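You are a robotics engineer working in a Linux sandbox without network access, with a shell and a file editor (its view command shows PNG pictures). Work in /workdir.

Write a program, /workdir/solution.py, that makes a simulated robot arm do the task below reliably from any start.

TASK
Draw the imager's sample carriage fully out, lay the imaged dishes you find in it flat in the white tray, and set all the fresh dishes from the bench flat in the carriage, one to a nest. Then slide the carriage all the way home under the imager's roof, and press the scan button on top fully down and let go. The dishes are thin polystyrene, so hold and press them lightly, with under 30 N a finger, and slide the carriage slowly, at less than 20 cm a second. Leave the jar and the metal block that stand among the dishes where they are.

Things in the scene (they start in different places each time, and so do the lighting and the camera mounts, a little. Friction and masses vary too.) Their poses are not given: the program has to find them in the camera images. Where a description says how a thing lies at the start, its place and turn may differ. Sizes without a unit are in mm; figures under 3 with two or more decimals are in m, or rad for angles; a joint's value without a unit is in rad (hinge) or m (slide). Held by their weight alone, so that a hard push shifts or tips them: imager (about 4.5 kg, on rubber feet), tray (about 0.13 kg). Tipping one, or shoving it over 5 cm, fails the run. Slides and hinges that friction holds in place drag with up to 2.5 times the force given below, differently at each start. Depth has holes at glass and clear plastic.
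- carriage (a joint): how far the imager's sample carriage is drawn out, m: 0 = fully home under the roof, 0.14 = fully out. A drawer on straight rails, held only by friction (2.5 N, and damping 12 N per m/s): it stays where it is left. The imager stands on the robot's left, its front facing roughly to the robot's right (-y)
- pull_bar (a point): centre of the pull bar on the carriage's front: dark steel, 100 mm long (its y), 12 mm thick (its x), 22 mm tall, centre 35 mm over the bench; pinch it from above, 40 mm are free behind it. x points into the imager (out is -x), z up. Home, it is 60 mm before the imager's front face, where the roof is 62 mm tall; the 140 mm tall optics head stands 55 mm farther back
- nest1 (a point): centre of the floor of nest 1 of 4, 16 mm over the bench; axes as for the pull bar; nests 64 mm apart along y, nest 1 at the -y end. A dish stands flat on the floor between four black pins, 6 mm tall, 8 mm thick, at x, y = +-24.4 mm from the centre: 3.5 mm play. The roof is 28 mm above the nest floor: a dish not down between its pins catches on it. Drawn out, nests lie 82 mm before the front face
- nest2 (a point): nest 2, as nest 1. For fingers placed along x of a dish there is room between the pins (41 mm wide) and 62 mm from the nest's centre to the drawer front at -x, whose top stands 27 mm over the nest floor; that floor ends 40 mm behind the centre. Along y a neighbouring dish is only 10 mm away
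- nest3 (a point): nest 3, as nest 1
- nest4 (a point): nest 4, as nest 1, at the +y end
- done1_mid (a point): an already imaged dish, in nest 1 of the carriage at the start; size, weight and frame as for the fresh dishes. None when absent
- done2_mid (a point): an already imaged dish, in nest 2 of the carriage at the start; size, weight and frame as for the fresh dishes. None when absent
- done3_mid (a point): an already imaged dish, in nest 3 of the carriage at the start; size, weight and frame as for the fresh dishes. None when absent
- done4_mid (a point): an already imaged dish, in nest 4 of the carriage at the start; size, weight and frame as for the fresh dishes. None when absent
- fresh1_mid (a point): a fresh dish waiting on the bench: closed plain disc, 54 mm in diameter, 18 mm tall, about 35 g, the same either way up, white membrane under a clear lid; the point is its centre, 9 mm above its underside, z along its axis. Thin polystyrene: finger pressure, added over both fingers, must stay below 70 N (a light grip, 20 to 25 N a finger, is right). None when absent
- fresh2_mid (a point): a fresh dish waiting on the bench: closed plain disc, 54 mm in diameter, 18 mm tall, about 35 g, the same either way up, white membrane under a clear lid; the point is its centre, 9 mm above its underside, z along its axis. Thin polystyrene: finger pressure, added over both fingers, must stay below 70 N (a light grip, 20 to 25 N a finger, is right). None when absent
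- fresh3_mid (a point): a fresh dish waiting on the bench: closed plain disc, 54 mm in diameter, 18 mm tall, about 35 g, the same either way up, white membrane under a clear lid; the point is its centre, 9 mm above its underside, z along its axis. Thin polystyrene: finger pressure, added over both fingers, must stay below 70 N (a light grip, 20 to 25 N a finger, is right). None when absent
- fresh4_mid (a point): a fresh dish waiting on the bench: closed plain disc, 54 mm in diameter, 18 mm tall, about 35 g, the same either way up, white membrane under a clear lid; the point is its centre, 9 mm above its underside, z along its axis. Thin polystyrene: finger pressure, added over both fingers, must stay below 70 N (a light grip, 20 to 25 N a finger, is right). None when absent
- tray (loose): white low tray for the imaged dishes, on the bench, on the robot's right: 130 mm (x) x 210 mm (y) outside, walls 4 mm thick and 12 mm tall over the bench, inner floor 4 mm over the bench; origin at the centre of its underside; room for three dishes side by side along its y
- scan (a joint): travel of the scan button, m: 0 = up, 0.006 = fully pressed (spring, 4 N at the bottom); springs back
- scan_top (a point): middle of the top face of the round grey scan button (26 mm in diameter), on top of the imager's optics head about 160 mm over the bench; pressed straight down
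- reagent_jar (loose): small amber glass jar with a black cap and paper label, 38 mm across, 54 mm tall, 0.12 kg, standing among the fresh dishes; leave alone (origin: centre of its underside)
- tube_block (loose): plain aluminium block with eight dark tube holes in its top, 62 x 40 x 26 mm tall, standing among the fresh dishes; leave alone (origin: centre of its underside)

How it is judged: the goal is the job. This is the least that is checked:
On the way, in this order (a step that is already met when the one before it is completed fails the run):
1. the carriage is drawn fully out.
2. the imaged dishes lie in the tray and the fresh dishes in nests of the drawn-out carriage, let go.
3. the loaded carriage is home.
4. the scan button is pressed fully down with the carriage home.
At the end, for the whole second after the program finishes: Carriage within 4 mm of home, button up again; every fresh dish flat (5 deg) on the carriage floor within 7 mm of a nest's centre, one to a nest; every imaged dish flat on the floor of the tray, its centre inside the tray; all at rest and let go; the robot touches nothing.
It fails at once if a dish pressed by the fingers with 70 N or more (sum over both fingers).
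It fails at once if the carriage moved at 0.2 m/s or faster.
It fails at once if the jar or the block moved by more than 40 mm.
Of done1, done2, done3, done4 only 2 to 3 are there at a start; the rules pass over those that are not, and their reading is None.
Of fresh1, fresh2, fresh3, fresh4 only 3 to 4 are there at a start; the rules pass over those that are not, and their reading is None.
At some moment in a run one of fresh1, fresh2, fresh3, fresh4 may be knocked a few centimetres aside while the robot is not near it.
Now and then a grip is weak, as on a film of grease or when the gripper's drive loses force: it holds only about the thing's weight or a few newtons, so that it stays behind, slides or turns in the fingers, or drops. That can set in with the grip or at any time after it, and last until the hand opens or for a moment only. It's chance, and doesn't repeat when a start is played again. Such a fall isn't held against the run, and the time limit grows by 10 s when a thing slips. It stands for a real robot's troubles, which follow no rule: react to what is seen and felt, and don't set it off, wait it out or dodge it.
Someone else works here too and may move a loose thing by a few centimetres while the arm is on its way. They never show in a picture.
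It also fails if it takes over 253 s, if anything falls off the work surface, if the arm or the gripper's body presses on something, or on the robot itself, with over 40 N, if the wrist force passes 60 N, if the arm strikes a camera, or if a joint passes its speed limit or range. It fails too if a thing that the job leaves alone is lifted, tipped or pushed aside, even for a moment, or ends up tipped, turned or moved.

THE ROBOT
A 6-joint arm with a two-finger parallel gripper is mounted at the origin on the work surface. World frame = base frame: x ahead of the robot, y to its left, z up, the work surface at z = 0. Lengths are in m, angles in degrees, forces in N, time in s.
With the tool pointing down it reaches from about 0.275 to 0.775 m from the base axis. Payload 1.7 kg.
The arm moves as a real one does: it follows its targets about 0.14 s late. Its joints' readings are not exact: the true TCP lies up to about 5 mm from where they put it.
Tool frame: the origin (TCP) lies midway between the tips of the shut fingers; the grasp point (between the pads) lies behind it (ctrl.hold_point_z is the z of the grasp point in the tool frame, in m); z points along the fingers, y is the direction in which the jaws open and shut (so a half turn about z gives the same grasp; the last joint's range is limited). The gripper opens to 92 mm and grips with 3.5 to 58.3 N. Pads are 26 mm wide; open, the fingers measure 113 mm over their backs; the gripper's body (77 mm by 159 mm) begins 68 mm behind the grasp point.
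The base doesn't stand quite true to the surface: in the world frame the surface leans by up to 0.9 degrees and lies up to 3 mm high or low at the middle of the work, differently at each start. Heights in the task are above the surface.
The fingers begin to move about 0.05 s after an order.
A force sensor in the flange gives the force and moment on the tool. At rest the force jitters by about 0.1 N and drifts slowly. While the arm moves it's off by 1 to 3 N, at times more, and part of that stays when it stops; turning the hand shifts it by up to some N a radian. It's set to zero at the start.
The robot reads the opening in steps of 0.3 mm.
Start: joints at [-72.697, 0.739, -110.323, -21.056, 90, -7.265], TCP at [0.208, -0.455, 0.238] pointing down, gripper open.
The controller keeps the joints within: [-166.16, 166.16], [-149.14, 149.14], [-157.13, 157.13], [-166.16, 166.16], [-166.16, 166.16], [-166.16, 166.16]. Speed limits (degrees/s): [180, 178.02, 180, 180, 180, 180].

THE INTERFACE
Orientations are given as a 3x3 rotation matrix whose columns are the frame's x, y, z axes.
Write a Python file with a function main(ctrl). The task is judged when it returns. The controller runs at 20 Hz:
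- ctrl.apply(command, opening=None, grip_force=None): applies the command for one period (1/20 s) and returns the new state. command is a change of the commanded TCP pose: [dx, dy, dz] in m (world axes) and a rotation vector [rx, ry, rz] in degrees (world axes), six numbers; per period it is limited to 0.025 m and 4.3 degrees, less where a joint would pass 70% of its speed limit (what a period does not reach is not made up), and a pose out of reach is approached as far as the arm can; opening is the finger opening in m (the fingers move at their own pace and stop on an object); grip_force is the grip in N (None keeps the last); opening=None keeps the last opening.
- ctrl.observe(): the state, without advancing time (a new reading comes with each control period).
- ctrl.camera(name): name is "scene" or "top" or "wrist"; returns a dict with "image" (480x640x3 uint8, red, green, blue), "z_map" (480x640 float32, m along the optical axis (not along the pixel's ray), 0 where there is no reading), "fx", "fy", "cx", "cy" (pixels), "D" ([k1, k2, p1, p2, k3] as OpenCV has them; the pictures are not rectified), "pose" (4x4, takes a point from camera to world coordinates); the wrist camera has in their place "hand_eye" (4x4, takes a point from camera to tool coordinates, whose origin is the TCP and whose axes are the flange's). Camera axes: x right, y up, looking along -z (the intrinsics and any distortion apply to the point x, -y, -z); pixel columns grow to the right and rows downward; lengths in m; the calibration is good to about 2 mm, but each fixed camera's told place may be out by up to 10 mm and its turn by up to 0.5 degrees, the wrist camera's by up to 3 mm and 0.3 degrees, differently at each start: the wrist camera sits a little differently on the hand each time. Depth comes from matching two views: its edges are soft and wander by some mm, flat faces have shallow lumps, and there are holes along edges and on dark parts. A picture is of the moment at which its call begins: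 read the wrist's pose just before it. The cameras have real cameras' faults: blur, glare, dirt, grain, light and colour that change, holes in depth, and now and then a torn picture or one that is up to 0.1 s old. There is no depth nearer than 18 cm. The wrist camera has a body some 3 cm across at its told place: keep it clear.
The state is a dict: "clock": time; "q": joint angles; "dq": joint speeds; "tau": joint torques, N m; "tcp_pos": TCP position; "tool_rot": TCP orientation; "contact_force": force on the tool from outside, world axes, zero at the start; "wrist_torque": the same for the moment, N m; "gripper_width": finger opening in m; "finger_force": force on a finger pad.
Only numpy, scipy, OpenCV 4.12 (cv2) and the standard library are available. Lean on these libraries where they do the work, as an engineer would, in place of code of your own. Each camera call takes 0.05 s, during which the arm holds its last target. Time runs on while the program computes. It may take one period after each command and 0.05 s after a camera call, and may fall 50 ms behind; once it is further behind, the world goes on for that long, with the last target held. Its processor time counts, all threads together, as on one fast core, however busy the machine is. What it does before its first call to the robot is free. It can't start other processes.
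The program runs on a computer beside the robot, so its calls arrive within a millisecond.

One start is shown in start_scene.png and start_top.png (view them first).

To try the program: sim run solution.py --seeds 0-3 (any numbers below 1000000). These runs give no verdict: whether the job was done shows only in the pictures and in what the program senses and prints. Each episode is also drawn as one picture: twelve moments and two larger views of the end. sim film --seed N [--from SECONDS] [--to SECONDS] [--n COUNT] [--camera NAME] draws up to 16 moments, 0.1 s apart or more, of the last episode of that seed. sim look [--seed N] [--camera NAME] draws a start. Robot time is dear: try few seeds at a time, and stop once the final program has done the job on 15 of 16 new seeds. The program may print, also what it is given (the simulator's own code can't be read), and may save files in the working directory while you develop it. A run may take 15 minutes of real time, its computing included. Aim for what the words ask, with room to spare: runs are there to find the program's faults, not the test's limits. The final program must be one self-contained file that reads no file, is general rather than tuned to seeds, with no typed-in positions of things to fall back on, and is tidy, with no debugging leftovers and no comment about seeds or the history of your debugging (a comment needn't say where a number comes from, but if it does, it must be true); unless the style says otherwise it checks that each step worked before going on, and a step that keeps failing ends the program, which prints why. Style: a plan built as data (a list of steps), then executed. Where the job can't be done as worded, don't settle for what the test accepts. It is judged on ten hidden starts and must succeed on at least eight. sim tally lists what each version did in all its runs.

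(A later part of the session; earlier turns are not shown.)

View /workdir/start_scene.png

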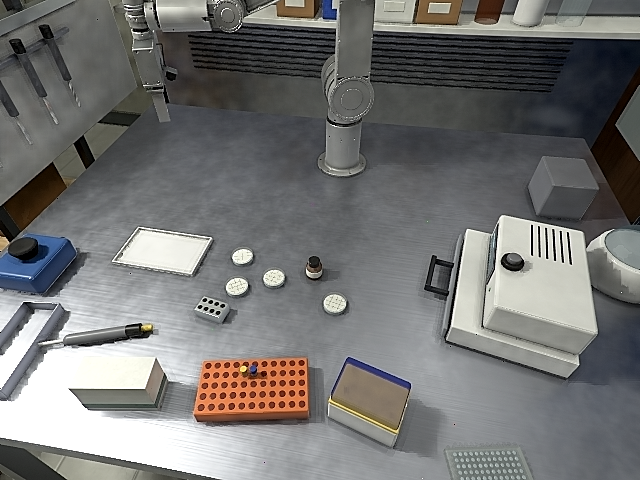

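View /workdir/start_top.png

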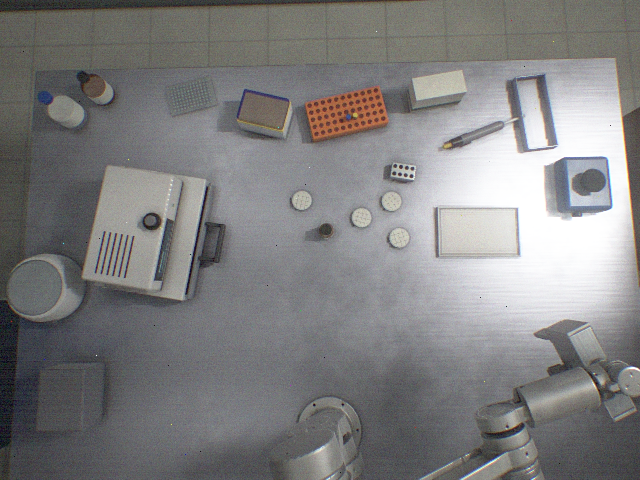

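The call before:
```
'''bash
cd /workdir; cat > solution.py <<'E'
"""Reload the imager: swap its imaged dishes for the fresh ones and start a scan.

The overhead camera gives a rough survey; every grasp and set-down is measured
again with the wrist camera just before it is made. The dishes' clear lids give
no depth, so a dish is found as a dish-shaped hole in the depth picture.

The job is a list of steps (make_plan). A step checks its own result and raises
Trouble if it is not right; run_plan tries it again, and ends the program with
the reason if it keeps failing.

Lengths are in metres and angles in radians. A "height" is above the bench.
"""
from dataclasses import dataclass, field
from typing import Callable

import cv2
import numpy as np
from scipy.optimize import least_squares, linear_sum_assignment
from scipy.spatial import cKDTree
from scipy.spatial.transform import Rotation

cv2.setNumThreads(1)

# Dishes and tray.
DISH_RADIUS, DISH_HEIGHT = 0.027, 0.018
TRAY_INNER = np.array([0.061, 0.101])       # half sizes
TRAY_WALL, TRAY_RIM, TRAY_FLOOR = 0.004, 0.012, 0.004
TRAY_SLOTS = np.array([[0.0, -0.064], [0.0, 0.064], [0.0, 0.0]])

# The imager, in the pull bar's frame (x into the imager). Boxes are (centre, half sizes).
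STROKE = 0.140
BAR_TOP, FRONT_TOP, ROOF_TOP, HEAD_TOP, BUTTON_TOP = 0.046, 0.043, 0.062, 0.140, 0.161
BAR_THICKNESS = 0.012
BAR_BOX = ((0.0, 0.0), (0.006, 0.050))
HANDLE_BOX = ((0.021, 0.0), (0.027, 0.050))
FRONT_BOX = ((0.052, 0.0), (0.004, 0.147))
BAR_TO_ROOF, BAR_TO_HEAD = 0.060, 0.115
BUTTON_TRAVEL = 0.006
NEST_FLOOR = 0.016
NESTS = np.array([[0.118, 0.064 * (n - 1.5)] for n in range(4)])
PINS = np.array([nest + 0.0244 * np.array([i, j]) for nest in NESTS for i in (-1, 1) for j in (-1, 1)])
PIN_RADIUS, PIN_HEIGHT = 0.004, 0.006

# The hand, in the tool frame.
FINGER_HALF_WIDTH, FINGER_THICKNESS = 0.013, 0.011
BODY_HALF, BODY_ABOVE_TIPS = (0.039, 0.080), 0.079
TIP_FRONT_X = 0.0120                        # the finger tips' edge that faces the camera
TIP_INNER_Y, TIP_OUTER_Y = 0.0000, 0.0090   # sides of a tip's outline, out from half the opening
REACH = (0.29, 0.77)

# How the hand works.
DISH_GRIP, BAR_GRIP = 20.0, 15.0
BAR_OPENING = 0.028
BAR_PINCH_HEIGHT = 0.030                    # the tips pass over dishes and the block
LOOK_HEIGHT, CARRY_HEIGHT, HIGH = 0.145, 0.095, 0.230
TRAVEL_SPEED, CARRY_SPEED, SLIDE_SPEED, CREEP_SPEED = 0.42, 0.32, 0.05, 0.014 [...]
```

```text
0 [1.1 1.  3.5] 282.5 bar [0.52   0.2346] 78 btn [ 0.1443 -0.0223] tray [ 0.4671 -0.343 ] 6 dish [] jar 66 [-0.21  -0.106] [0.03 0.01 0.05 0.04]
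1 [0.7 4.  2.9] 280.5 bar [0.4866 0.1798] 100 btn [ 0.1418 -0.0239] tray [ 0.477  -0.2743] 17 dish [] jar 8 [-0.172 -0.059] [0.03 0.01 0.05 0.06]
2 [1.5 1.6 3.1] 282.5 bar [0.4247 0.2384] 80 btn [ 0.1442 -0.021 ] tray [ 0.4179 -0.3414] 10 dish [] jar 126 [-0.236 -0.166] [0.03 0.01 0.05 0.1 ]
3 [-0.3  1.6  2.8] 278.5 bar [0.4913 0.2539] 91 btn [ 0.1424 -0.0243] tray [ 0.4578 -0.4014] -7 dish [] jar 19 [-0.158 -0.086] [0.02 0.01 0.05 0.04]
4 [-1.   1.7  0.1] 274.5 bar [0.4536 0.1573] 79 btn [ 0.1447 -0.0201] tray [ 0.4871 -0.4086] -12 dish [] jar 12 [-0.123 -0.088] [0.02 0.01 0.05 0.04]
5 [-2.5  1.1  1.4] 271.5 bar [0.5151 0.2637] 85 btn [ 0.144  -0.0213] tray [ 0.5292 -0.2398] -14 dish [] jar 81 [-0.242 -0.077] [0.02 0.01 0.05 0.06]
6 [-0.2  1.2  4.3] 279.5 bar [0.4537 0.2967] 87 btn [ 0.1448 -0.022 ] tray [ 0.4142 -0.3376] 2 dish [] jar 186 [-0.346 -0.096] [0.02 0.01 0.05 0.08]
7 [-0.2  2.6  3. ] 278.5 bar [0.4754 0.2561] 84 btn [ 0.1423 -0.0186] tray [ 0.5696 -0.3211] -15 dish [] jar 160 [-0.309 -0.127] [0.03 0.01 0.05 0.05]
8 [0.1 3.1 3.4] 279.5 bar [0.4751 0.3121] 96 btn [ 0.1437 -0.0193] tray [ 0.5362 -0.2657] -8 dish [] jar 198 [-0.364 -0.04 ] [0.02 0.01 0.04 0.04]
9 [-0.5  0.5  3.3] 278.5 bar [0.5046 0.3122] 96 btn [ 0.1446 -0.0216] tray [ 0.5255 -0.3716] 18 dish [] jar 91 [-0.256 -0.035] [0.02 0.01 0.04 0.06]
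10 [1.2 3.8 1. ] 280.5 bar [0.4886 0.1504] 82 btn [ 0.1451 -0.0216] tray [ 0.4223 -0.3863] 15 dish [] jar 8 [-0.119 -0.096] [0.03 0.01 0.05 0.08]
11 [1.8 0.9 2.3] 282.5 bar [0.3839 0.2476] 80 btn [ 0.1452 -0.0164] tray [ 0.4156 -0.3739] -1 dish [] jar 176 [-0.281 -0.197] [0.03 0.01 0.05 0.06]
12 [-1.3  2.2  4.6] 277.5 bar [0.4901 0.287 ] 83 btn [ 0.1424 -0.0199] tray [ 0.5109 -0.3887] 12 dish [] jar 151 [-0.295 -0.133] [0.02 0.01 0.05 0.06]
13 [-0.8  0.3  4.7] 278.5 bar [0.5362 0.2326] 84 btn [ 0.1439 -0.0202] tray [ 0.5467 -0.3653] 3 dish [] jar 52 [-0.217 -0.011] [0.03 0.01 0.05 0.06]
14 [0.7 1.3 3.6] 281.5 bar [0.5209 0.2375] 99 btn [ 0.1454 -0.0197] tray [ 0.4416 -0.3795] -2 dish [] jar 75 [-0.241  0.044] [0.03 0.01 0.05 0.04]
15 [-0.7  4.8  4. ] 278.5 bar [0.5272 0.1656] 81 btn [ 0.1444 -0.0215] tray [ 0.4026 -0.2812] 16 dish [] jar 23 [-0.188 -0.044] [0.02 0.01 0.04 0.05]
16 [1.  2.4 4.5] 282.5 bar [0.4668 0.2381] 86 btn [ 0.1437 -0.0215] tray [ 0.4737 -0.2319] -4 dish [3] jar 55 [-0.207 -0.093] [0.02 0.01 0.05 0.04]
17 [-1.9  2.   4.5] 275.5 bar [0.524  0.1547] 87 btn [ 0.1428 -0.0235] tray [ 0.4407 -0.2814] -2 dish [] jar 58 [-0.187  0.116] [0.03 0.01 0.05 0.04]
18 [1.4 1.3 4.4] 283.5 bar [0.44   0.1946] 80 btn [ 0.1446 -0.0203] tray [ 0.4422 -0.3569] -17 dish [] jar 83 [-0.225 -0.115] [0.02 0.01 0.05 0.03]
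19 [0.2 3.4 3.1] 279.5 bar [0.4996 0.1951] 80 btn [ 0.1472 -0.0206] tray [ 0.4125 -0.4591] -2 dish [91] jar 11 [-0.177 -0.051] [0.02 0.01 0.03 0.03]
20 [-0.6  2.   3.6] 278.5 bar [0.4525 0.2597] 90 btn [ 0.1436 -0.0209] tray [ 0.5144 -0.396 ] -12 dish [28] jar 155 [-0.32  -0.063] [0.02 0.01 0.03 0.03]
21 [-1.3  1.6  3.3] 276.5 bar [0.4446 0.2928] 80 btn [ 0.1444 -0.0215] tray [ 0.3867 -0.1948] -18 dish [] jar 167 [-0.281 -0.179] [0.01 0.01 0.03 0.02]
22 [0.6 1.2 1.4] 279.5 bar [0.5311 0.2031] 94 btn [ 0.1433 -0.0194] tray [ 0.5515 -0.4378] -1 dish [] jar 19 [-0.184 -0.012] [0.02 0.01 0.03 0.03]
23 [0.2 1.4 5.3] 281.5 bar [0.4059 0.2159] 81 btn [ 0.1444 -0.0205] tray [ 0.3749 -0.2878] 12 dish [] jar 62 [-0.159 -0.193] [0.01 0.01 0.03 0.03]
24 [-2.9  4.2  1.8] 271.5 bar [0.5214 0.2441] 91 btn [ 0.1414 -0.0172] tray [ 0.5035 -0.4054] -3 dish [] jar 34 [-0.197 -0.068] [0.02 0.01 0.03 0.03]
25 [0.8 3.8 2.7] 280.5 bar [0.4689 0.1808] 87 btn [ 0.1453 -0.0202] tray [ 0.4793 -0.4378] 1 dish [] jar 157 [-0.322  0.065] [0.01 0.01 0.03 0.03]
[-0.1185  2.1234  3.1777] [1.1954 1.1968 1.2365] [-2.8597  0.313   0.127 ] [1.7637 4.7942 5.3059]
```

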